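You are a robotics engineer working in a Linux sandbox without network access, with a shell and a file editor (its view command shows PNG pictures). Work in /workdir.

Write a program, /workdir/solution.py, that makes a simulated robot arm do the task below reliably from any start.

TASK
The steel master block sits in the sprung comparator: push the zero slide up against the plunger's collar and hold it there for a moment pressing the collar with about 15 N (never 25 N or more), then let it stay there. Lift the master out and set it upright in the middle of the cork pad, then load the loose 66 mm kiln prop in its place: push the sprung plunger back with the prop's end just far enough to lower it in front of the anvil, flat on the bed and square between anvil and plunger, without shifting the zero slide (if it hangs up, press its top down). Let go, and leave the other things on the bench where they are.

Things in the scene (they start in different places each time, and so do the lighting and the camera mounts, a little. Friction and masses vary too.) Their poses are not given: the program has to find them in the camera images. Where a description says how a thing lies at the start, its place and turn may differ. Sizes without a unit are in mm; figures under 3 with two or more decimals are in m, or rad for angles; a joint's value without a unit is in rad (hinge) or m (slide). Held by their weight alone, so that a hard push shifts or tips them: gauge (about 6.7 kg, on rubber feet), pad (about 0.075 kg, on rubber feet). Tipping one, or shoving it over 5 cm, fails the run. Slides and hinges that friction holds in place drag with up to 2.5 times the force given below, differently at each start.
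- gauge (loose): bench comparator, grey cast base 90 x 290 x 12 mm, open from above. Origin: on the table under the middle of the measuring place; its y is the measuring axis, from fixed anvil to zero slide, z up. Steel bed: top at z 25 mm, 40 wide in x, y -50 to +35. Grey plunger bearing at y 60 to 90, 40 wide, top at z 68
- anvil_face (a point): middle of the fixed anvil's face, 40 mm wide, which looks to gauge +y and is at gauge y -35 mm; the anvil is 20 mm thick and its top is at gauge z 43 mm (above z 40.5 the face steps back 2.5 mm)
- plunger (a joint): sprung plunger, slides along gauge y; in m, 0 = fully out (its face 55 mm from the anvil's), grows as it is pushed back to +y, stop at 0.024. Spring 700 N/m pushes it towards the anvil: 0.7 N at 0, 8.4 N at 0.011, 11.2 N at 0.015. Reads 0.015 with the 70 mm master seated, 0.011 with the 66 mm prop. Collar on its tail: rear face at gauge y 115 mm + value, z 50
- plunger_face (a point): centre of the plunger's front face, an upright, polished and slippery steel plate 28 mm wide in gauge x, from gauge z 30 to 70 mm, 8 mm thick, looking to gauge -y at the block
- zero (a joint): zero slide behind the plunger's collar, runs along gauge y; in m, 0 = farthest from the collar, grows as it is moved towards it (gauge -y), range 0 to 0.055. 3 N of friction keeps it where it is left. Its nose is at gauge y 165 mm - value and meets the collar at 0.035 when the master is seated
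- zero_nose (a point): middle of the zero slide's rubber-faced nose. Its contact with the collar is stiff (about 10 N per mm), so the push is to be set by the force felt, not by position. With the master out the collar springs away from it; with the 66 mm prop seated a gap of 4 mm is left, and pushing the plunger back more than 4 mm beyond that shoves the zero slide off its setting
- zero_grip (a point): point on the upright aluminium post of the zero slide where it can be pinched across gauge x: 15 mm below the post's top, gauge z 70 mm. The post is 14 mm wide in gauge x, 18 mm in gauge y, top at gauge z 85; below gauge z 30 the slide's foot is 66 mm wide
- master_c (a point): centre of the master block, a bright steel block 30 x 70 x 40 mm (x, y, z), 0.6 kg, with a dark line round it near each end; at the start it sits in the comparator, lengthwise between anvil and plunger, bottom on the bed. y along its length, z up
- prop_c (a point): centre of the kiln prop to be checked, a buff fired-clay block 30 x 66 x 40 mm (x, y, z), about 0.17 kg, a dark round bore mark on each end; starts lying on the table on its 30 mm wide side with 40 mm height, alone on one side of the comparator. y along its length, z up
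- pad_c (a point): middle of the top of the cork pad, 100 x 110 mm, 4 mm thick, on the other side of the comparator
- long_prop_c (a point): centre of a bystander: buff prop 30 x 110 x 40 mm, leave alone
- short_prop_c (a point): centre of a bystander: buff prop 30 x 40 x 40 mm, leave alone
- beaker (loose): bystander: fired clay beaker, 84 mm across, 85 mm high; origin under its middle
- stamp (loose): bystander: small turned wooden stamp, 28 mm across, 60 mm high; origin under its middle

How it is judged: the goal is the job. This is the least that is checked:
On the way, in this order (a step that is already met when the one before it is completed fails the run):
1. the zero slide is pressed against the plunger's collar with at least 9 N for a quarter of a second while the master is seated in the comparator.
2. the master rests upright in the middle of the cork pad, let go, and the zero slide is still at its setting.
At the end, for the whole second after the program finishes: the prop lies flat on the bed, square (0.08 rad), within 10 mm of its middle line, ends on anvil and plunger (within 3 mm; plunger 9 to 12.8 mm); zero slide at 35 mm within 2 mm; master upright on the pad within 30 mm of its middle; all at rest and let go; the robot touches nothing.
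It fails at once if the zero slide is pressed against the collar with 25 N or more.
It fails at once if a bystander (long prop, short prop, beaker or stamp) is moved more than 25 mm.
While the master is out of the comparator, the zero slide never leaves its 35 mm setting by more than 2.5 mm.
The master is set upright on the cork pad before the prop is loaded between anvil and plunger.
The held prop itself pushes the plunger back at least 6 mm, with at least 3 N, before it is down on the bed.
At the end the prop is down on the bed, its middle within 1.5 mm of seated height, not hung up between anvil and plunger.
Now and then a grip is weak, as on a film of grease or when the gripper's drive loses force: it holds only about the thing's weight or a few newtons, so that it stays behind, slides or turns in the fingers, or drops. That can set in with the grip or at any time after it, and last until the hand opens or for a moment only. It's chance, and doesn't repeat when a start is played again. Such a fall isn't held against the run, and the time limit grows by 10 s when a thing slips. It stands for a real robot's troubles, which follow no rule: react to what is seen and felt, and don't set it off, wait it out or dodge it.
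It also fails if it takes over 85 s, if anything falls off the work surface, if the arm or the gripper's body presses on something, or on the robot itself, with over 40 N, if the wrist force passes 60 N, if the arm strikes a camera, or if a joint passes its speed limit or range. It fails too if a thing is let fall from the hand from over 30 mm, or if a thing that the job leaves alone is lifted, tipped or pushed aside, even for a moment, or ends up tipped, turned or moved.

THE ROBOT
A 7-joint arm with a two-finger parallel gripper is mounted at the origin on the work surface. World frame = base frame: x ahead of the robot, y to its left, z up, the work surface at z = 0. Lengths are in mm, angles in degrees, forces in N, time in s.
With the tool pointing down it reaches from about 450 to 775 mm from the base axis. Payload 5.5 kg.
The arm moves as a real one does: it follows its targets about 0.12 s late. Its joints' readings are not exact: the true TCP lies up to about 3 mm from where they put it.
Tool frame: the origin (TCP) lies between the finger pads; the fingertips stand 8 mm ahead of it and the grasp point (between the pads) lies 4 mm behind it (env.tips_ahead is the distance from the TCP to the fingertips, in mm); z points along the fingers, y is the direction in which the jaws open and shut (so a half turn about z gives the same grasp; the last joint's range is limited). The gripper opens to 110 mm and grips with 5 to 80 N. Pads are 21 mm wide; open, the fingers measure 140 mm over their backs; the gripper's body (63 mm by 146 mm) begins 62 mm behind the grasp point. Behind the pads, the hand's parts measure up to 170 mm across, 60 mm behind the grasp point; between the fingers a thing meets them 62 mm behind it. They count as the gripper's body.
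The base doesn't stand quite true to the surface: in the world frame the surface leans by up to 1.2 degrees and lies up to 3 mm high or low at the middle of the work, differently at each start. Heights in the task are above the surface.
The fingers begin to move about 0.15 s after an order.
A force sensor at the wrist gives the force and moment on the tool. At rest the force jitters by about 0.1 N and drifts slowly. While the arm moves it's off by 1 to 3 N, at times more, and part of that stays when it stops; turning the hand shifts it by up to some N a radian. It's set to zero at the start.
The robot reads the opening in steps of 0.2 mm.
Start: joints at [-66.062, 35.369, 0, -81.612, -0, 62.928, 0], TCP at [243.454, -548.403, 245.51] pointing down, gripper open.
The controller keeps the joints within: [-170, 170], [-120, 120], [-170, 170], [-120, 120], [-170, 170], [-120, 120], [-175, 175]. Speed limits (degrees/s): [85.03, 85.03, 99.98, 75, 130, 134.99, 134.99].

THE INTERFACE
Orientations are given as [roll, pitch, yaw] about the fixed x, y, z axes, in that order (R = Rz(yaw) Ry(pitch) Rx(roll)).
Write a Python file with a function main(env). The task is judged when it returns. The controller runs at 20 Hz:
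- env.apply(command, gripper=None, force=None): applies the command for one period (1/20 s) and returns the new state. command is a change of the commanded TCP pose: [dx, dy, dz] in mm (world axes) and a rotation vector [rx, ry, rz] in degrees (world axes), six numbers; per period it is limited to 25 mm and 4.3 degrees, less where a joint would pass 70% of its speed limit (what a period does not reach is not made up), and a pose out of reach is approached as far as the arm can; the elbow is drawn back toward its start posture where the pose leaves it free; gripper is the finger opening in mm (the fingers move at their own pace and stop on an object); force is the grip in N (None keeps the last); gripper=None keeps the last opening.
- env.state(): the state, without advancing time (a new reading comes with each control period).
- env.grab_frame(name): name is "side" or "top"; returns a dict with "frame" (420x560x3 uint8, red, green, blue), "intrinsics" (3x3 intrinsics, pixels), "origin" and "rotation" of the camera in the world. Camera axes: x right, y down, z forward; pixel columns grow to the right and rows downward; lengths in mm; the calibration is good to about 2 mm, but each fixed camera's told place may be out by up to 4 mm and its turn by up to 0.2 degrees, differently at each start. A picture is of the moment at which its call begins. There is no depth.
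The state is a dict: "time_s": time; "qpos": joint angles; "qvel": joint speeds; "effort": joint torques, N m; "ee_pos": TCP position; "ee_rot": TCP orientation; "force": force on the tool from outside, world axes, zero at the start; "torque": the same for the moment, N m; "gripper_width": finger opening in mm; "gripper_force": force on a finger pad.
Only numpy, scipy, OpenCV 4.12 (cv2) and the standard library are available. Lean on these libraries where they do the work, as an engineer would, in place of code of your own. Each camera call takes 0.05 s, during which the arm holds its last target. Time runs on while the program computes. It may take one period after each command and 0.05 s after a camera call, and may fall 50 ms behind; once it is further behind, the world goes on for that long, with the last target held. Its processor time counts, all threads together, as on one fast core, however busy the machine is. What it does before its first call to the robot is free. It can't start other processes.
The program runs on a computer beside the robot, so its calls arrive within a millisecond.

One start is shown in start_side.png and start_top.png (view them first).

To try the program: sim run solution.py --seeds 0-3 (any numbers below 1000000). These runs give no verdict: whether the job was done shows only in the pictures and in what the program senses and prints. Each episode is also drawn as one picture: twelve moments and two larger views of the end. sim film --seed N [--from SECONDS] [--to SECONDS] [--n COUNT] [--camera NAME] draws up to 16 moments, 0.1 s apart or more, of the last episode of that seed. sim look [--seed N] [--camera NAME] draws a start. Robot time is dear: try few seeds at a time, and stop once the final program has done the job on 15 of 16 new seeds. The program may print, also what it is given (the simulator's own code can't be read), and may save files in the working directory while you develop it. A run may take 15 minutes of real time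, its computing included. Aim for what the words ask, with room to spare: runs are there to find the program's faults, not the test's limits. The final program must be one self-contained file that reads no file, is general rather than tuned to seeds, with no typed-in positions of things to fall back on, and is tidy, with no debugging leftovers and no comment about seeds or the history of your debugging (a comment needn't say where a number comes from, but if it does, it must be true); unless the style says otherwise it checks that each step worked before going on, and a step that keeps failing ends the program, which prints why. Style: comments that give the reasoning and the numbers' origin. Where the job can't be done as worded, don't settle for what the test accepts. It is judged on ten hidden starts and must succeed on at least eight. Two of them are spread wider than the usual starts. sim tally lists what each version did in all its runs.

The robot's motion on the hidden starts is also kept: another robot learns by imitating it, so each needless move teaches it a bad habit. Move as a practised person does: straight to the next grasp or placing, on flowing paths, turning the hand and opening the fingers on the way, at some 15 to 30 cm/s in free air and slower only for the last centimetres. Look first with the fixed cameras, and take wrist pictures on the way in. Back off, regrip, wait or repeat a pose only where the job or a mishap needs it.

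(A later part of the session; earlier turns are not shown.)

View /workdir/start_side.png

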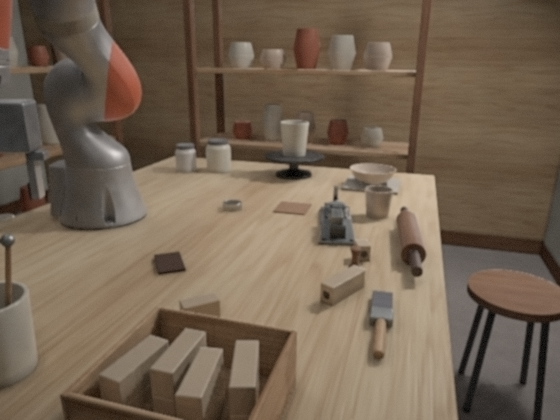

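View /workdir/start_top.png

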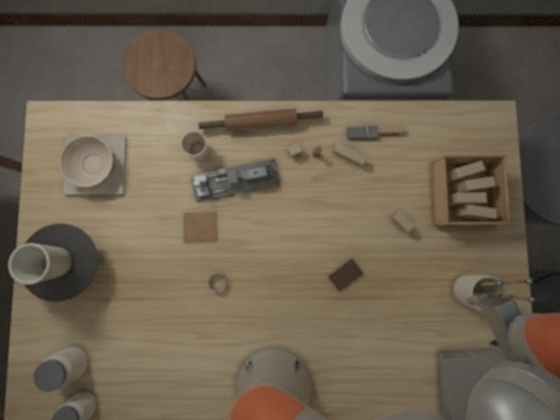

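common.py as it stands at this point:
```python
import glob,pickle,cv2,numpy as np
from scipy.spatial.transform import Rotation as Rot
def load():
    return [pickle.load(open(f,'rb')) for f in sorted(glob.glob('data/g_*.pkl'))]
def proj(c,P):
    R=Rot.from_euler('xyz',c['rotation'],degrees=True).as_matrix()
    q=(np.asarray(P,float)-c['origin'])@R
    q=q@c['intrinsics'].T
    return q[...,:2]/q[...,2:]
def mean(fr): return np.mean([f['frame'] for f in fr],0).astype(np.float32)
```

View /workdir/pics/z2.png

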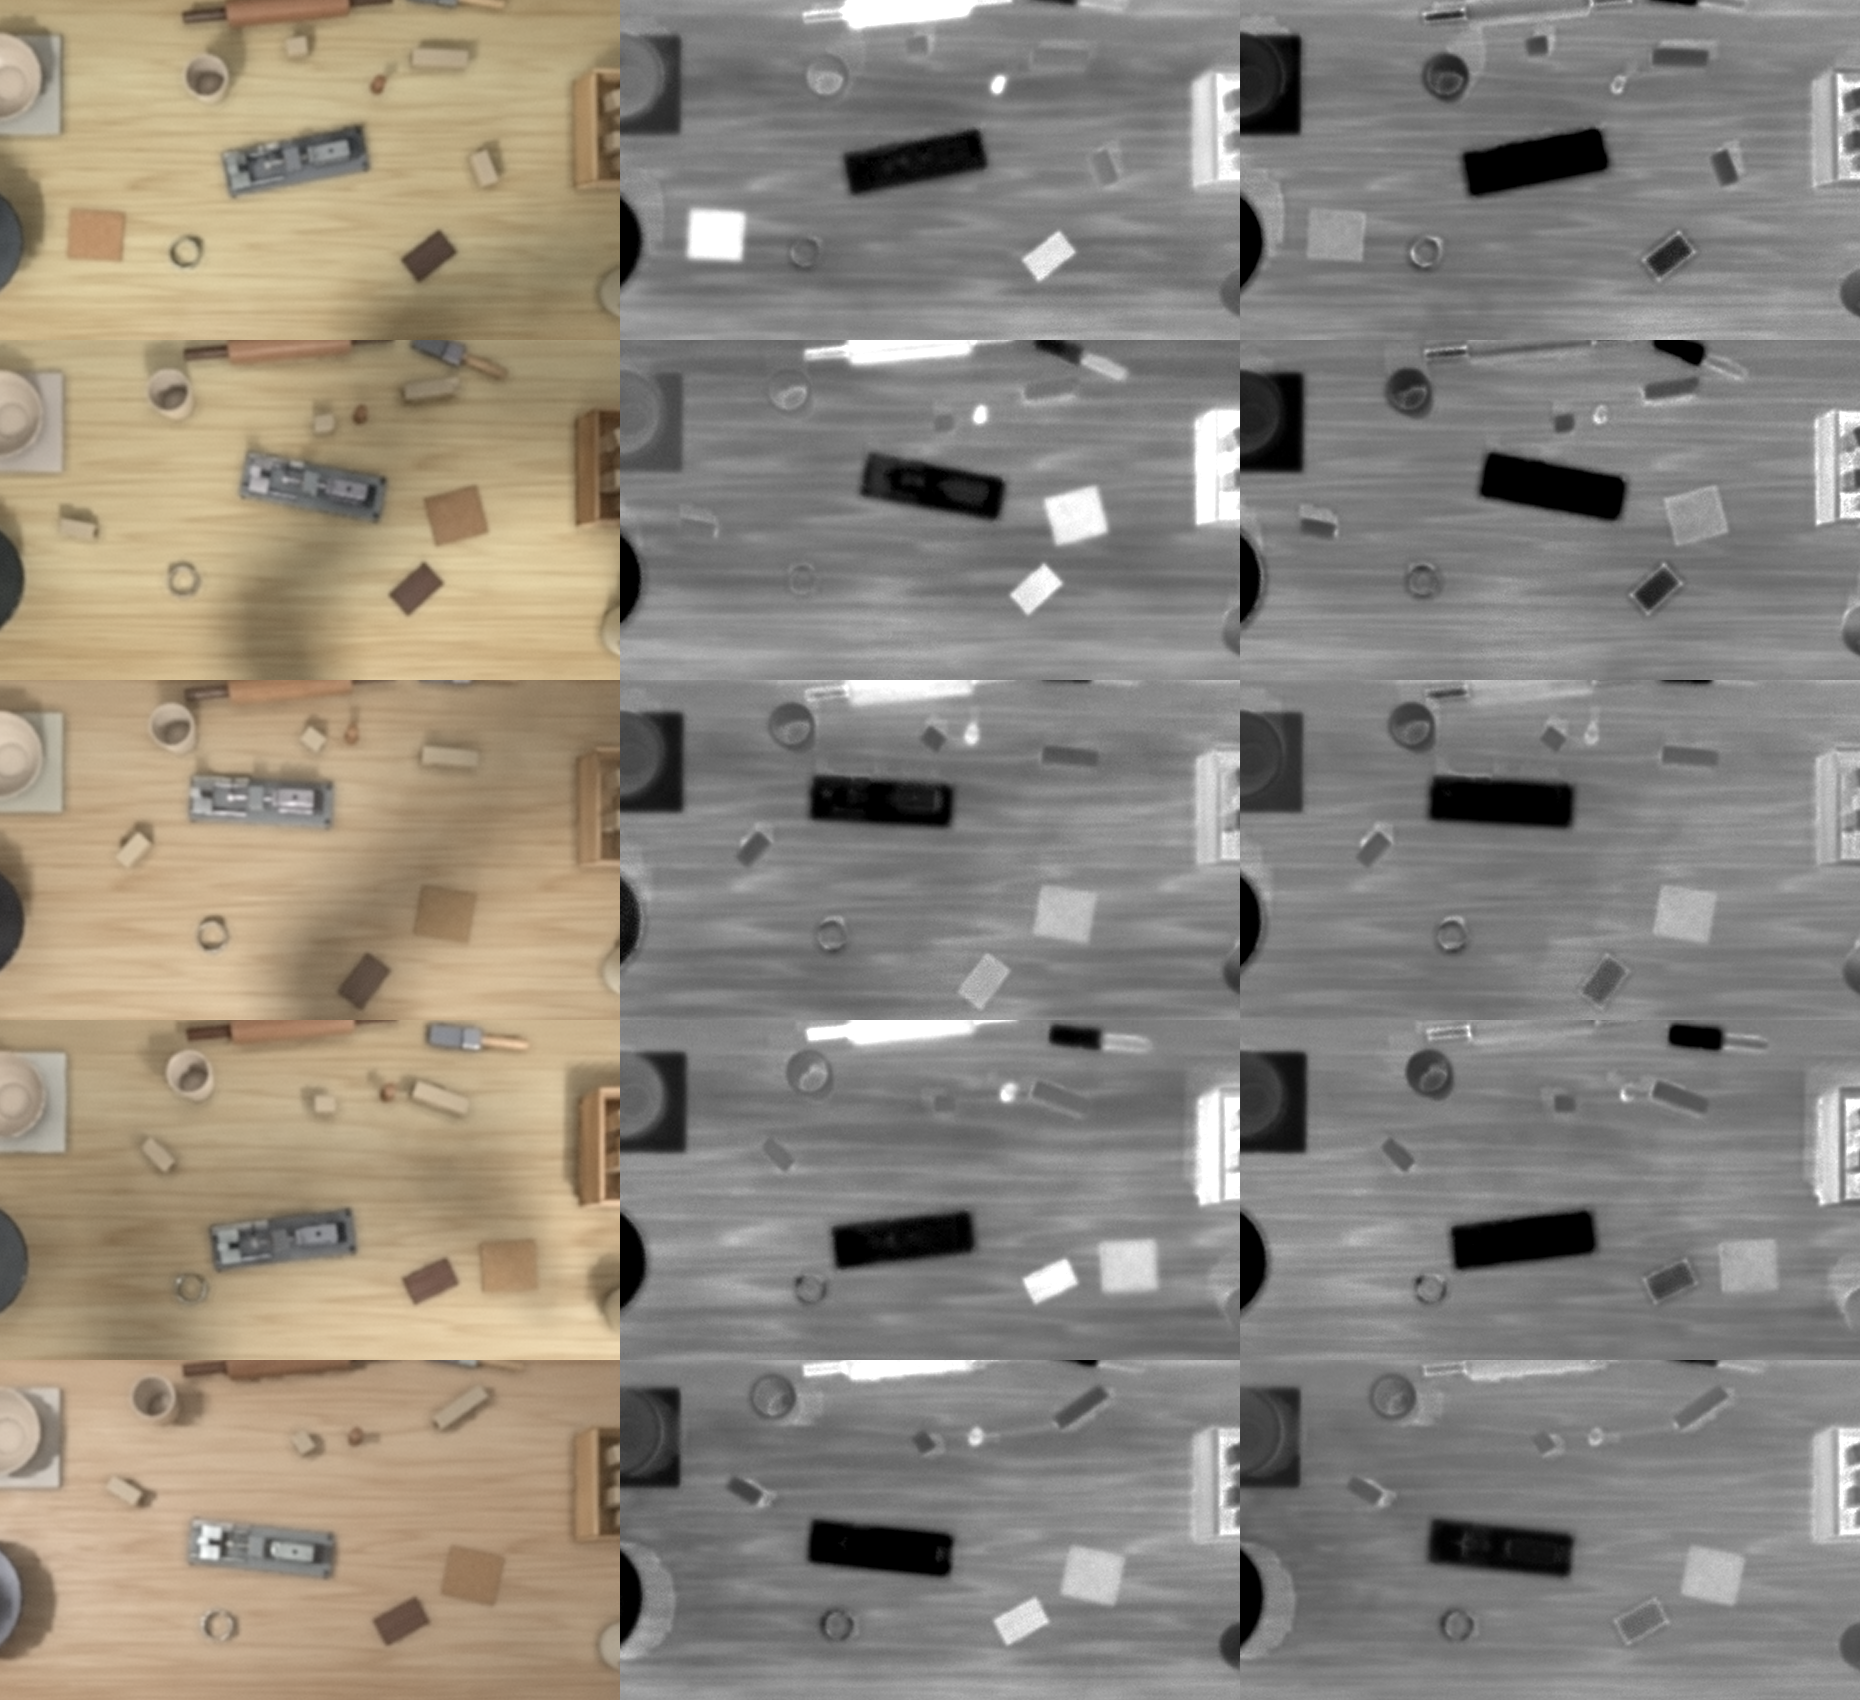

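```bash
cd /workdir; cat > vis.py <<'E'
import numpy as np, cv2
from scipy.optimize import least_squares
from scipy.spatial.transform import Rotation
from scipy.special import ndtr
class Failure(Exception): pass
def axes(yaw):
    c,s=np.cos(yaw),np.sin(yaw)
    return np.array([c,s]),np.array([-s,c])
class View:
    def __init__(s,shots):
        s.rgb=np.mean([f['frame'] for f in shots],0).astype(np.float32)
        s.K=np.asarray(shots[0]['intrinsics']);s.o=np.asarray(shots[0]['origin'])
        s.R=Rotation.from_euler('xyz',shots[0]['rotation'],degrees=True).as_matrix()
        L=np.log(s.rgb+2)
        s.lum=L.mean(2); s.blue=L[...,2]-L[...,0]; s.red=L[...,0]-L[...,1]
    def pixel(s,xy,z):
        P=np.concatenate([xy,np.full(xy.shape[:-1]+(1,),z)],-1)
        q=(P-s.o)@s.R@s.K.T
        return q[...,:2]/q[...,2:]
    def sample(s,ch,xy,z):
        uv=s.pixel(xy,z).astype(np.float32)
        return cv2.remap(ch,uv[...,0],uv[...,1],cv2.INTER_LINEAR,borderMode=cv2.BORDER_REPLICATE)
CELL=4.
GRID=np.stack(np.meshgrid(np.arange(200,860,CELL),np.arange(-680,680,CELL),indexing='ij'),-1)
def candidates(view,ch,z,size,n,step):
    m=view.sample(ch,GRID,z)
    w,l=size; h=int((np.hypot(w,l)/2+16)/CELL)
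    g=np.stack(np.meshgrid(*[np.arange(-h,h+1)*CELL]*2,indexing='ij'),-1)
    best=np.full(m.shape,-1.,np.float32);by=np.zeros(m.shape)
    mp=cv2.copyMakeBorder(m-np.median(m),h,h,h,h,cv2.BORDER_REPLICATE)
    for yaw in np.radians(np.arange(0,180,step)):
        ex,ey=axes(yaw)
        t=(ndtr((w/2-abs(g@ex))/3)*ndtr((l/2-abs(g@ey))/3)).astype(np.float32)
        r=cv2.matchTemplate(mp,t,cv2.TM_CCOEFF_NORMED)
        by[r>best]=yaw;best=np.maximum(best,r)
    out=[]
    for _ in range(n):
        i=np.unravel_index(best.argmax(),best.shape)
        out.append((GRID[i],by[i],best[i]))
        best[np.linalg.norm(GRID-GRID[i],axis=-1)<l*.7]=-1
    return out
def fit(view,ch,z,xy,yaw,size,margin=14):
    w,l=size
    g=np.stack(np.meshgrid(np.arange(-w/2-margin,w/2+margin+1,2.5),np.arange(-l/2-margin,l/2+margin+1,2.5)),-1)
    P=xy+g@np.array(axes(yaw))
    val=view.sample(ch,P,z).ravel();P=P.reshape(-1,2)
    def res(p):
        ex,ey=axes(p[2]);d=P-p[:2]
        return p[5]+p[6]*ndtr((p[3]/2-abs(d@ex))/2.8)*ndtr((p[4]/2-abs(d@ey))/2.8)-val
    lo,hi=np.percentile(val,[20,85])
    r=least_squares(res,[*xy,yaw,w,l,lo,hi-lo],loss='soft_l1',f_scale=.03,x_scale=[1,1,.02,1,1,.01,.01],max_nfev=20)
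    return r.x,np.sqrt(np.mean(r.fun**2))
E
cat > t1.py <<'E'
from common import *
from vis import *
import time
np.set_printoptions(precision=2,suppress=True,linewidth=200)
D=load();crops=[]
for k,d in enumerate(D):
    v=View(d['top']);t=time.time()
    print('---',k)
    for name,ch,z,size,n,st in (('gauge',v.blue,8,(90,290),1,6),('pad',v.red,4,(100,110),2,15),('prop',v.blue,40,(30,66),4,15)):
        for xy,yaw,sc in candidates(v,ch,z,size,n,st):
            p,e=fit(v,ch,z,xy,yaw,size)
            print(name,'%.2f'%sc,p[:2],'%.1f'%np.degrees(p[2]),p[3:5],'amp %.3f rms %.3f'%(p[6],e))
            if name=='gauge':
                yaw=(p[2]+np.pi/2)%np.pi-np.pi/2
                g=np.stack(np.meshgrid(np.arange(-160,160,.5),np.arange(-55,55,.5))[::-1],-1)
                crops.append([v.sample(v.rgb,p[:2]+g@np.array(axes(yaw)),zz) for zz in (12,30,65,85)])
    print(time.time()-t)
c=np.array(crops);c/=c.mean((2,3,4),keepdims=True)
m=c.mean(0)*120
im=cv2.resize(np.vstack(m),None,fx=2,fy=2)
for y in range(-160,160,20): cv2.line(im,((y+160)*4,0),((y+160)*4,8),(255,0,0));cv2.putText(im,str(y),((y+160)*4,22),0,.4,(255,0,0))
cv2.imwrite('pics/avg.png',np.clip(im[...,::-1],0,255).astype(np.uint8))
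E
OMP_NUM_THREADS=1 python3 t1.py
```

View /workdir/pics/avg.png

```text
--- 0
gauge 0.97 [558.44  30.24] 11.1 [ 83.95 280.66] amp 0.305 rms 0.031
pad 0.97 [411.31 434.5 ] -3.7 [ 97.89 109.66] amp 0.130 rms 0.013
pad 0.70 [ 368.09 -239.92] 38.8 [57.34 96.32] amp 0.105 rms 0.007
prop 0.86 [ 542.91 -341.84] 111.0 [36.11 64.31] amp 0.136 rms 0.017
prop 0.68 [ 760.35 -246.7 ] -2.4 [33.04 90.27] amp 0.101 rms 0.018
prop 0.67 [  73.83 -969.73] 146.8 [ 24.29 775.04] amp 0.145 rms 0.054
prop 0.66 [745.64 198.36] 169.8 [32.21 67.68] amp 0.105 rms 0.037
0.44091200828552246
--- 1
gauge 0.98 [605.91 -43.08] 167.4 [ 86.46 285.3 ] amp 0.302 rms 0.030
pad 0.96 [ 457.18 -298.4 ] 1.5 [100.05 109.03] amp 0.092 rms 0.011
pad 0.67 [ 305.58 -203.78] 42.2 [55.71 96.62] amp 0.143 rms 0.015
prop 0.81 [641.61 276.87] 1.5 [31.46 68.46] amp 0.095 rms 0.023
prop 0.75 [ 739.82 -278.41] 26.1 [ 28.64 140.01] amp 0.102 rms 0.013
prop 0.74 [ 740.02 -278.96] 25.1 [29.78 83.35] amp 0.103 rms 0.015
prop 0.70 [809.16 290.21] 152.6 [25.67 67.99] amp 0.083 rms 0.025
0.38287878036499023
--- 2
gauge 0.95 [ 616.14 -106.05] 1.7 [ 85.99 283.32] amp 0.302 rms 0.030
pad 0.97 [518.98 369.97] 5.6 [ 98.83 108.49] amp 0.107 rms 0.011
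pad 0.69 [ 372.96 -257.12] 21.3 [57.13 96.87] amp 0.146 rms 0.010
prop 0.92 [ 557.1  -404.22] 138.3 [30.68 67.82] amp 0.111 rms 0.015
prop 0.71 [798.76 660.31] 4.6 [39.61 57.44] amp 0.117 rms 0.035
prop 0.69 [ 740.41 -228.22] 4.1 [34.15 87.39] amp 0.132 rms 0.028
prop 0.67 [774.55 514.16] 122.8 [38.3  79.38] amp 0.079 rms 0.039
0.41462230682373047
--- 3
gauge 0.97 [601.06 -40.99] 169.3 [ 84.93 284.62] amp 0.285 rms 0.032
pad 0.97 [ 576.75 -382.92] 6.2 [ 99.54 108.76] amp 0.112 rms 0.010
pad 0.71 [ 328.65 -246.72] 12.4 [56.9 96.3] amp 0.140 rms 0.008
prop 0.71 [600.39 335.36] -2.2 [31.49 64.51] amp 0.084 rms 0.032
prop 0.69 [ 739.4  -281.36] -1.3 [29.48 92.87] amp 0.074 rms 0.016
prop 0.67 [717.98 593.34] 163.9 [53.02 57.09] amp 0.042 rms 0.008
prop 0.64 [ 283.35 -671.36] -51.3 [25.11 32.1 ] amp 0.164 rms 0.069
0.4482567310333252
--- 4
gauge 0.96 [539.17 137.86] 174.3 [ 83.77 282.94] amp 0.310 rms 0.031
pad 0.96 [ 499.79 -257.96] -0.4 [100.62 108.83] amp 0.078 rms 0.008
pad 0.73 [ 322.99 -203.03] 40.1 [57.31 96.49] amp 0.119 rms 0.017
prop 0.82 [ 829.11 -257.65] -4.6 [34.02 89.14] amp 0.268 rms 0.028
prop 0.78 [ 758.98 -408.69] 14.6 [ 29.72 496.56] amp 0.113 rms 0.013
prop 0.76 [663.27 272.7 ] 144.9 [32.51 65.56] amp 0.108 rms 0.032
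prop 0.74 [746.4  22.1] 163.5 [31.26 40.2 ] amp 0.112 rms 0.019
0.4468989372253418
--- 5
gauge 0.97 [588.47  -5.12] 169.3 [ 86.26 283.28] amp 0.324 rms 0.032
pad 0.98 [ 531.46 -295.25] 15.3 [ 97.95 109.15] amp 0.114 rms 0.011
pad 0.69 [ 382.14 -214.48] 42.4 [56.35 95.34] amp 0.113 rms 0.010
prop 0.75 [501.81 460.35] 169.9 [29.19 65.19] amp 0.090 rms 0.024
prop 0.75 [709.64 -26.03] 10.2 [31.5  37.98] amp 0.106 rms 0.017
prop 0.74 [794.77 283.28] 18.3 [35.72 65.76] amp 0.088 rms 0.022
prop 0.69 [821.13 405.04] -2.4 [ 32.77 110.95] amp 0.033 rms 0.005
0.41957545280456543
--- 6
gauge 0.97 [608.73 134.78] 172.6 [ 86.74 286.35] amp 0.308 rms 0.032
pad 0.96 [488.26 381.03] 10.6 [ 99.7  111.78] amp 0.065 rms 0.005
pad 0.70 [ 375.97 -230.39] 45.9 [56.37 95.89] amp 0.156 rms 0.014
prop 0.82 [ 511.99 -363.36] 129.4 [29.37 67.22] amp 0.102 rms 0.023
prop 0.68 [   33.04 -1130.32] 151.3 [  30.42 1102.64] amp 0.184 rms 0.069
prop 0.66 [ 823.96 -492.16] -1.8 [ 32.44 100.63] amp 0.023 rms 0.004
prop 0.64 [  712.84 -1951.79] -2.9 [  30.29 4835.99] amp 0.029 rms 0.006
0.3901042938232422
--- 7
gauge 0.96 [637.95  98.99] 176.6 [ 86.07 285.71] amp 0.261 rms 0.029
pad 0.93 [ 412.69 -271.76] 170.8 [101.71 112.32] amp 0.049 rms 0.006
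pad 0.60 [ 675.69 -581.75] 87.2 [ 89.03 136.09] amp 0.049 rms 0.025
prop 0.87 [539.2  349.29] 46.6 [34.23 67.84] amp 0.116 rms 0.024
prop 0.78 [ 724.81 -264.5 ] -5.2 [31.25 86.19] amp 0.095 rms 0.011
prop 0.74 [801.97 447.92] 173.8 [  30.02 1566.24] amp 0.089 rms 0.013
prop 0.66 [805.58 276.24] 12.0 [38.7 74.7] amp 0.126 rms 0.039
0.484142541885376
--- 8
gauge 0.98 [441.31  53.88] 6.9 [ 84.53 282.76] amp 0.292 rms 0.030
pad 0.96 [ 388.85 -401.64] 3.4 [100.59 111.59] amp 0.074 rms 0.008
pad 0.72 [ 357.67 -243.09] 25.5 [57.78 99.09] amp 0.127 rms 0.009
prop 0.79 [610.17 300.45] 136.7 [31.24 65.66] amp 0.082 rms 0.018
prop 0.72 [ 724.88 -246.28] 160.4 [31.08 85.96] amp 0.090 rms 0.015
prop 0.68 [ 716.03 -271.32] 161.1 [29.03 90.88] amp 0.071 rms 0.014
prop 0.66 [  636.45 -1183.33] -0.6 [  34.56 2860.78] amp 0.039 rms 0.006
0.4414970874786377
--- 9
gauge 0.97 [476.77 102.4 ] 6.7 [ 84.56 282.06] amp 0.297 rms 0.033
pad 0.96 [595.14 313.21] 7.5 [ 99.6  108.11] amp 0.107 rms 0.010
pad 0.68 [ 378.09 -210.68] 33.4 [55.67 95.79] amp 0.178 rms 0.009
prop 0.83 [ 402.62 -452.83] 112.6 [30.95 66.48] amp 0.086 rms 0.015
prop 0.70 [  -31.33 -1168.84] 148.0 [  29.67 1219.72] amp 0.176 rms 0.054
prop 0.66 [638.75 635.44] 174.3 [35.67 88.91] amp 0.152 rms 0.033
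prop 0.66 [ 751.45 -240.09] 26.4 [26.52 86.36] amp 0.067 rms 0.010
0.4190025329589844
--- 10
gauge 0.96 [614.05 183.98] 171.7 [ 85.64 283.72] amp 0.278 rms 0.028
pad 0.98 [ 482.66 -251.61] 14.3 [ 98.23 110.19] amp 0.136 rms 0.013
pad 0.68 [ 581.93 -592.82] 94.8 [120.72 130.07] amp 0.108 rms 0.040
prop 0.88 [534.72 402.21] -1.6 [28.41 69.88] amp 0.107 rms 0.016
prop 0.74 [752.71 243.55] 79.6 [28.82 70.22] amp 0.115 rms 0.031
prop 0.72 [721.2  650.86] 176.7 [80.51 98.03] amp 0.138 rms 0.010
prop 0.71 [ 726.92 -221.06] 28.7 [28.3  93.21] amp 0.068 rms 0.017
0.494112491607666
--- 11
gauge 0.98 [635.59  69.58] 168.2 [ 85.67 284.37] amp 0.299 rms 0.033
pad 0.97 [ 386.78 -436.57] 0.2 [ 97.41 111.67] amp 0.083 rms 0.008
pad 0.76 [ 334.96 -226.46] 18.9 [60.96 98.61] amp 0.074 rms 0.010
prop 0.81 [467.55 412.02] 5.9 [32.56 68.11] amp 0.105 rms 0.014
prop 0.73 [770.51 302.11] 36.4 [37.81 70.01] amp 0.093 rms 0.027
prop 0.70 [828.95 394.74] -1.8 [27.78 87.94] amp 0.028 rms 0.006
prop 0.69 [ 699.56 -194.14] 8.9 [ 29.77 108.13] amp 0.105 rms 0.021
0.43715858459472656
--- 12
gauge 0.98 [504.78 101.34] 174.0 [ 86.49 285.63] amp 0.260 rms 0.028
pad 0.93 [ 450.87 -328.81] 169.4 [101.12 112.96] amp 0.061 rms 0.008
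pad 0.72 [ 357.58 -183.77] 28.5 [59.28 98.69] amp 0.086 rms 0.006
prop 0.78 [617.28 367.88] 148.6 [29.87 64.44] amp 0.106 rms 0.026
prop 0.69 [ 788.04 -303.52] 35.1 [30.23 92.58] amp 0.111 rms 0.014
prop 0.68 [ 278.35 -663.32] -11.1 [28.82 34.78] amp 0.142 rms 0.059
prop 0.65 [655.36 535.  ] 0.2 [66.25 84.81] amp 0.154 rms 0.027
0.514324426651001
--- 13
gauge 0.96 [587.1  -25.51] 170.9 [ 83.37 280.65] amp 0.255 rms 0.030
pad 0.95 [524.19 411.09] 7.8 [100.03 112.68] amp 0.059 rms 0.007
pad 0.64 [1057.93 -481.83] 100.8 [  81.52 1106.33] amp 0.064 rms 0.029
prop 0.81 [ 488.47 -295.93] 14.1 [30.05 67.37] amp 0.108 rms 0.023
prop 0.72 [ 721.92 -249.99] 6.0 [30.98 90.81] amp 0.084 rms 0.015
prop 0.71 [785.92 266.2 ] 165.0 [29.85 69.14] amp 0.096 rms 0.029
prop 0.69 [ 280.07 -649.72] 143.7 [27.59 69.48] amp 0.122 rms 0.043
0.46136951446533203
--- 14
gauge 0.98 [484.63  96.04] 168.1 [ 86.05 285.21] amp 0.243 rms 0.027
pad 0.97 [ 434.47 -267.77] 170.7 [ 99.53 109.19] amp 0.084 rms 0.009
pad 0.72 [ 291.34 -178.93] 26.6 [57.8  97.63] amp 0.078 rms 0.010
prop 0.83 [359.21 367.14] 78.9 [31.99 68.94] amp 0.093 rms 0.020
prop 0.72 [  -84.48 -1251.98] 147.8 [  29.99 1427.15] amp 0.203 rms 0.061
prop 0.69 [765.83 290.69] 114.0 [41.78 78.21] amp 0.093 rms 0.029
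prop 0.61 [711.58 651.28] 94.1 [34.54 40.97] amp 0.021 rms 0.005
0.4327077865600586
--- 15
gauge 0.97 [442.07 119.35] 176.1 [ 86.09 284.83] amp 0.283 rms 0.030
pad 0.96 [ 385.03 -430.78] 169.0 [ 99.17 109.5 ] amp 0.101 rms 0.013
pad 0.67 [ 668.09 -586.3 ] 88.9 [ 86.51 135.88] amp 0.095 rms 0.035
prop 0.79 [458.68 489.51] 112.0 [36.13 67.12] amp 0.119 rms 0.027
prop 0.75 [728.36 313.62] 74.6 [38.99 73.72] amp 0.105 rms 0.027
prop 0.71 [ 277.9  -667.85] 20.1 [27.17 31.59] amp 0.249 rms 0.084
prop 0.70 [ 425.02 -623.96] 77.0 [37.29 45.2 ] amp 0.029 rms 0.010
0.4621305465698242
--- 16
gauge 0.96 [486.66  85.14] 8.9 [ 85.26 283.33] amp 0.280 rms 0.027
pad 0.96 [ 490.1  -337.51] 3.5 [101.73 110.76] amp 0.089 rms 0.010
pad 0.69 [ 363.64 -211.74] 28.6 [58.32 96.98] amp 0.090 rms 0.007
prop 0.79 [406.2  424.54] 132.0 [33.67 65.09] amp 0.083 rms 0.016
prop 0.68 [   25.88 -1092.89] 149.2 [  30.73 1025.48] amp 0.193 rms 0.048
prop 0.65 [769.08 265.36] 111.4 [23.47 65.93] amp 0.083 rms 0.029
prop 0.61 [337.42 192.65] 5.6 [38.6  67.55] amp 0.039 rms 0.019
0.6247899532318115
--- 17
gauge 0.96 [462.63 -58.34] 176.6 [ 87.63 283.7 ] amp 0.252 rms 0.028
pad 0.96 [ 378.22 -407.89] 4.3 [ 97.89 109.28] amp 0.098 rms 0.011
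pad 0.70 [ 340.37 -204.6 ] 30.1 [58.74 98.24] amp 0.088 rms 0.008
prop 0.76 [739.96 205.42] 130.0 [32.6  73.57] amp 0.083 rms 0.026
prop 0.72 [488.64 218.68] 133.2 [31.02 64.6 ] amp 0.074 rms 0.024
prop 0.67 [ 268.6 -661.9] 163.7 [30.63 37.37] amp 0.150 rms 0.062
prop 0.66 [ 743.25 -246.8 ] 10.6 [29.45 89.31] amp 0.068 rms 0.008
0.4688072204589844
--- 18
gauge 0.97 [534.68 102.41] 169.3 [ 84.7  281.31] amp 0.330 rms 0.033
pad 0.97 [ 443.74 -297.1 ] 5.9 [ 99.76 109.79] amp 0.086 rms 0.008
pad 0.63 [ 313.8  -201.66] 11.7 [58.6  97.31] amp 0.090 rms 0.009
prop 0.87 [500.61 438.25] 15.9 [34.27 64.8 ] amp 0.118 rms 0.023
prop 0.77 [ 708.13 -279.13] -2.4 [29.35 88.72] amp 0.108 rms 0.015
prop 0.70 [ 707.32 -294.91] -0.6 [ 27.64 112.31] amp 0.089 rms 0.021
prop 0.69 [767.1  290.63] 10.6 [34.98 69.75] amp 0.117 rms 0.038
0.4395623207092285
--- 19
gauge 0.97 [470.85 -25.09] 168.8 [ 84.95 282.26] amp 0.256 rms 0.031
pad 0.96 [ 568.84 -351.46] -2.9 [ 99.21 108.92] amp 0.091 rms 0.009
pad 0.67 [ 330.73 -180.16] 35.3 [56.85 96.76] amp 0.078 rms 0.012
prop 0.82 [458.72 415.27] -5.7 [28.08 66.5 ] amp 0.067 rms 0.014
prop 0.75 [734.5 651.9] 150.2 [33.24 39.54] amp 0.028 rms 0.005
prop 0.70 [714.29  30.89] -15.7 [29.08 41.01] amp 0.083 rms 0.018
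prop 0.69 [826.66 408.11] -2.1 [ 34.68 110.81] amp 0.033 rms 0.004
0.4084897041320801
```

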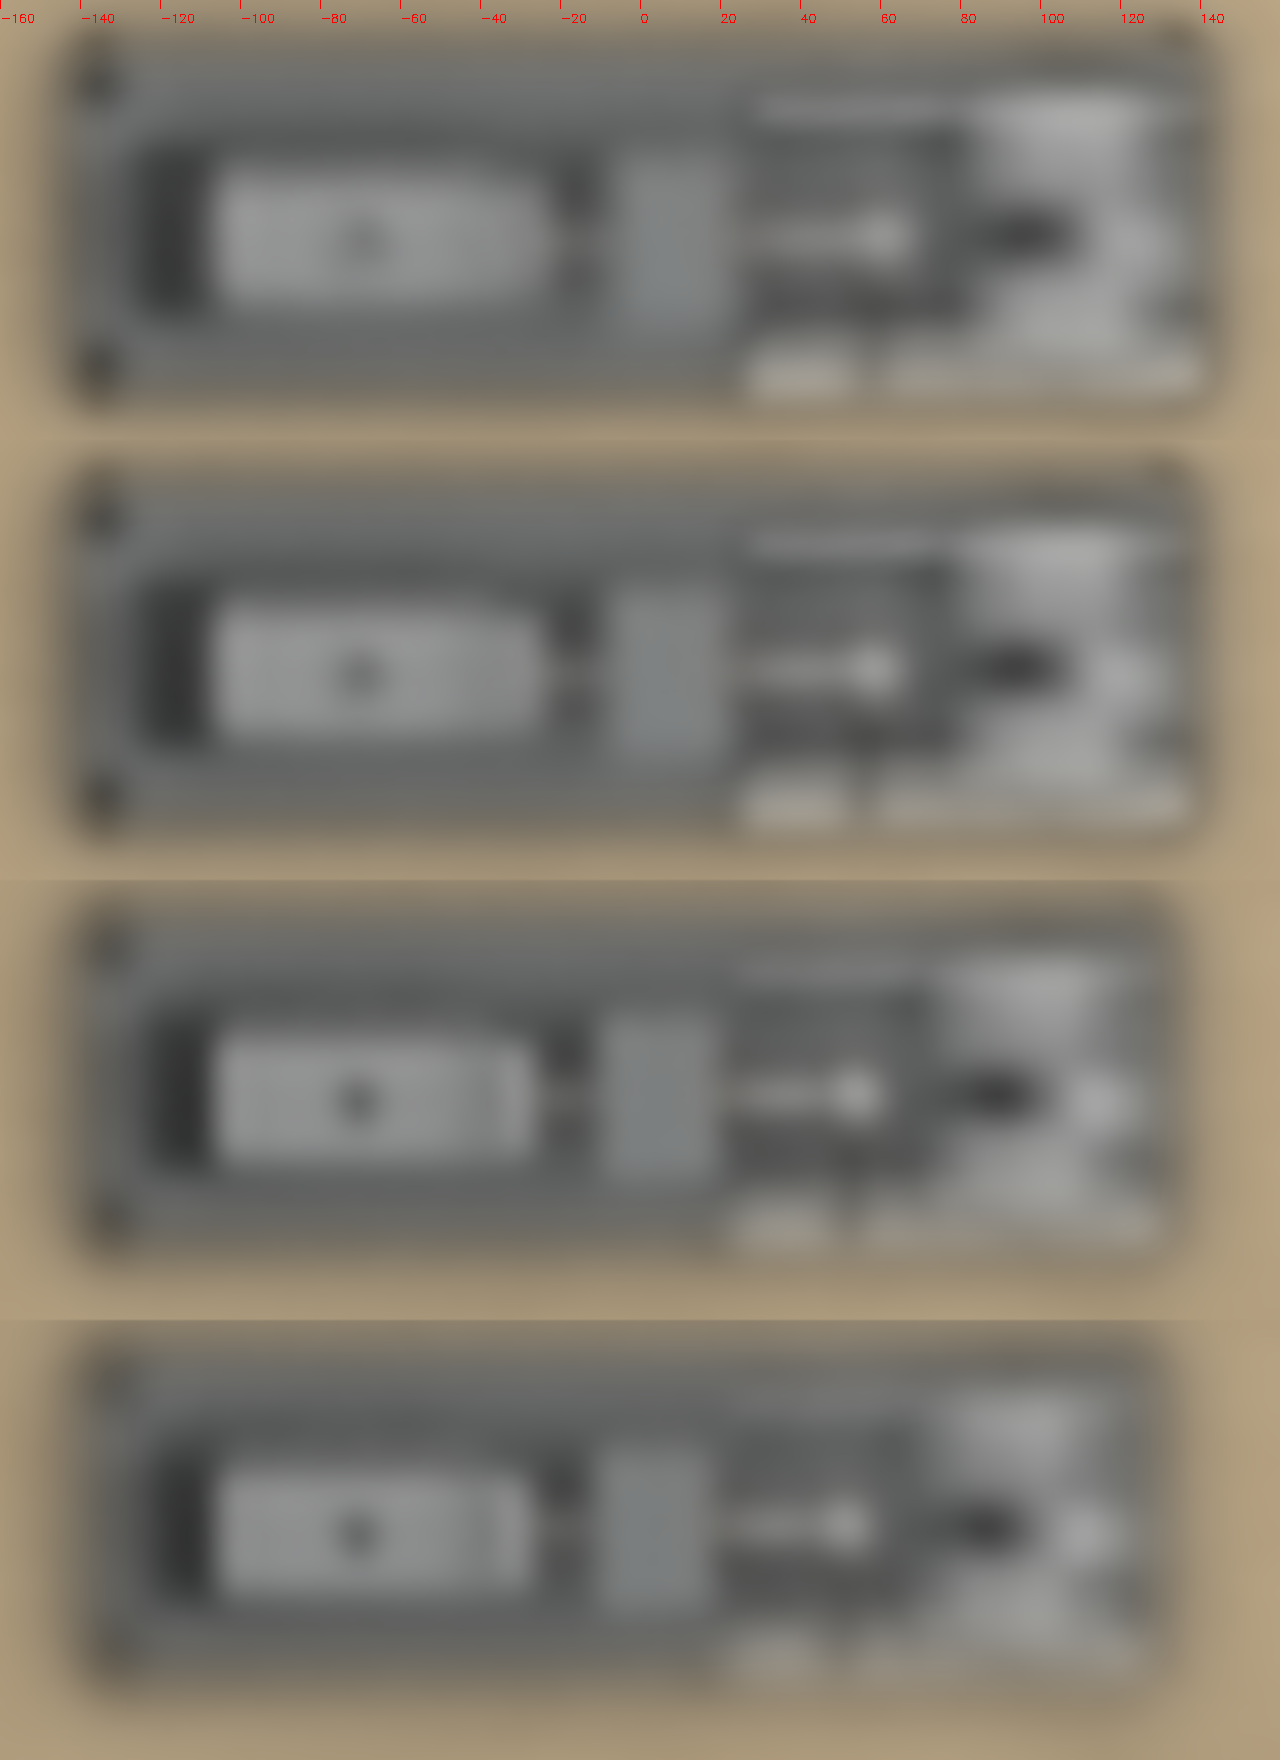

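```bash
cd /workdir; cat > t2.py <<'E'
from common import *
from vis import *
np.set_printoptions(precision=2,suppress=True,linewidth=200)
D=load();T=[]
def box(c,xy,yaw):
    ex,ey=axes(yaw)
    return [np.array([[*(xy+a*15*ex+b*33*ey),z] for a,b in((-1,-1),(1,-1),(1,1),(-1,1))]) for z in (0,40)]
for k,d in enumerate(D):
    v=View(d['top']);out=[]
    for xy,yaw,sc in candidates(v,v.blue,40,(30,66),8,15):
        p,e=fit(v,v.blue,40,xy,yaw,(30,66))
        if abs(p[3]-31)>12 or abs(p[4]-66)>14: continue
        g=np.stack(np.meshgrid(np.arange(-9,10,3.),np.arange(-27,28,3.)),-1)
        l=v.sample(v.lum,p[:2]+g@np.array(axes(p[2])),40)
        g2=np.stack(np.meshgrid(np.arange(-70,70,5.),np.arange(-70,70,5.)),-1)
        out.append((l.std(),p));print(k,'%.2f'%sc,p[:2],p[3:5],'amp %.3f std %.3f rel %.2f'%(p[6],l.std(),l.mean()-np.median(v.sample(v.lum,p[:2]+g2,40))))
    p=min(out,key=lambda t:t[0])[1]
    row=[]
    for n,im in (('top',v.rgb),('top',np.dstack([(v.blue-np.median(v.blue))*600+100]*3)),('side',mean(d['side']))):
        c=d[n][0];u0=(proj(c,[*p[:2],20])).astype(int)-22
        cr=cv2.resize(np.clip(im[u0[1]:u0[1]+44,u0[0]:u0[0]+44]*1.2,0,255).astype(np.uint8),None,fx=4,fy=4,interpolation=cv2.INTER_CUBIC)
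        for B in box(c,p[:2],p[2])[1:]:
            for q in (proj(c,B)-u0+.5)*4-.5: cv2.circle(cr,tuple(np.round(q).astype(int)),1,(255,0,0),-1)
        row.append(cr)
    T.append(np.hstack(row))
T.append(T[0]*0)
cv2.imwrite('pics/p.png',np.vstack([np.hstack(T[i*3:i*3+3]) for i in range(7)])[...,::-1])
E
OMP_NUM_THREADS=1 python3 t2.py
```

View /workdir/pics/p.png

```text
0 0.86 [ 542.91 -341.84] [36.11 64.31] amp 0.136 std 0.009 rel 0.05
0 0.66 [745.64 198.36] [32.21 67.68] amp 0.105 std 0.068 rel 0.04
0 0.63 [ 417.78 -640.61] [31.81 66.03] amp 0.022 std 0.017 rel 0.06
0 0.60 [631.13 653.15] [42.97 69.07] amp 0.194 std 0.037 rel 0.07
1 0.81 [641.61 276.87] [31.46 68.46] amp 0.095 std 0.008 rel 0.04
1 0.70 [809.16 290.21] [25.67 67.99] amp 0.083 std 0.077 rel 0.07
2 0.92 [ 557.1  -404.22] [30.68 67.82] amp 0.111 std 0.009 rel 0.11
2 0.71 [798.76 660.31] [39.61 57.44] amp 0.117 std 0.166 rel -0.06
2 0.67 [774.55 514.16] [38.3  79.38] amp 0.079 std 0.043 rel 0.04
3 0.71 [600.39 335.36] [31.49 64.51] amp 0.084 std 0.014 rel -0.01
3 0.63 [643.5  652.45] [40.62 75.42] amp 0.140 std 0.015 rel 0.01
4 0.76 [663.27 272.7 ] [32.51 65.56] amp 0.108 std 0.005 rel 0.05
5 0.75 [501.81 460.35] [29.19 65.19] amp 0.090 std 0.012 rel -0.00
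5 0.74 [794.77 283.28] [35.72 65.76] amp 0.088 std 0.032 rel 0.07
6 0.82 [ 511.99 -363.36] [29.37 67.22] amp 0.102 std 0.008 rel -0.01
7 0.87 [539.2  349.29] [34.23 67.84] amp 0.116 std 0.007 rel 0.12
7 0.66 [805.58 276.24] [38.7 74.7] amp 0.126 std 0.039 rel 0.14
7 0.63 [ 281.75 -106.06] [41.95 77.08] amp 0.057 std 0.037 rel -0.34
8 0.79 [610.17 300.45] [31.24 65.66] amp 0.082 std 0.013 rel 0.11
8 0.64 [784.06 255.05] [36.46 76.07] amp 0.116 std 0.037 rel 0.21
9 0.83 [ 402.62 -452.83] [30.95 66.48] amp 0.086 std 0.013 rel -0.01
9 0.58 [803.2  244.63] [28.39 67.32] amp 0.113 std 0.102 rel 0.15
10 0.88 [534.72 402.21] [28.41 69.88] amp 0.107 std 0.010 rel 0.03
10 0.74 [752.71 243.55] [28.82 70.22] amp 0.115 std 0.083 rel 0.07
11 0.81 [467.55 412.02] [32.56 68.11] amp 0.105 std 0.008 rel 0.09
11 0.73 [770.51 302.11] [37.81 70.01] amp 0.093 std 0.031 rel 0.08
11 0.64 [ 266.72 -655.73] [37.25 65.05] amp 0.094 std 0.405 rel -0.19
12 0.78 [617.28 367.88] [29.87 64.44] amp 0.106 std 0.008 rel 0.05
12 0.62 [644.15 654.86] [42.92 72.89] amp 0.152 std 0.024 rel 0.08
13 0.81 [ 488.47 -295.93] [30.05 67.37] amp 0.108 std 0.008 rel 0.04
13 0.71 [785.92 266.2 ] [29.85 69.14] amp 0.096 std 0.068 rel 0.09
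13 0.69 [ 280.07 -649.72] [27.59 69.48] amp 0.122 std 0.175 rel -0.16
13 0.62 [639.02 653.29] [42.04 68.9 ] amp 0.161 std 0.021 rel 0.06
14 0.83 [359.21 367.14] [31.99 68.94] amp 0.093 std 0.007 rel 0.08
14 0.69 [765.83 290.69] [41.78 78.21] amp 0.093 std 0.109 rel 0.02
15 0.79 [458.68 489.51] [36.13 67.12] amp 0.119 std 0.009 rel 0.11
15 0.75 [728.36 313.62] [38.99 73.72] amp 0.105 std 0.042 rel 0.06
16 0.79 [406.2  424.54] [33.67 65.09] amp 0.083 std 0.013 rel 0.10
16 0.65 [769.08 265.36] [23.47 65.93] amp 0.083 std 0.110 rel 0.06
16 0.61 [337.42 192.65] [38.6  67.55] amp 0.039 std 0.140 rel -0.24
17 0.76 [739.96 205.42] [32.6  73.57] amp 0.083 std 0.099 rel 0.02
17 0.72 [488.64 218.68] [31.02 64.6 ] amp 0.074 std 0.005 rel 0.06
18 0.87 [500.61 438.25] [34.27 64.8 ] amp 0.118 std 0.011 rel 0.04
18 0.69 [767.1  290.63] [34.98 69.75] amp 0.117 std 0.037 rel 0.03
19 0.82 [458.72 415.27] [28.08 66.5 ] amp 0.067 std 0.012 rel -0.04
```

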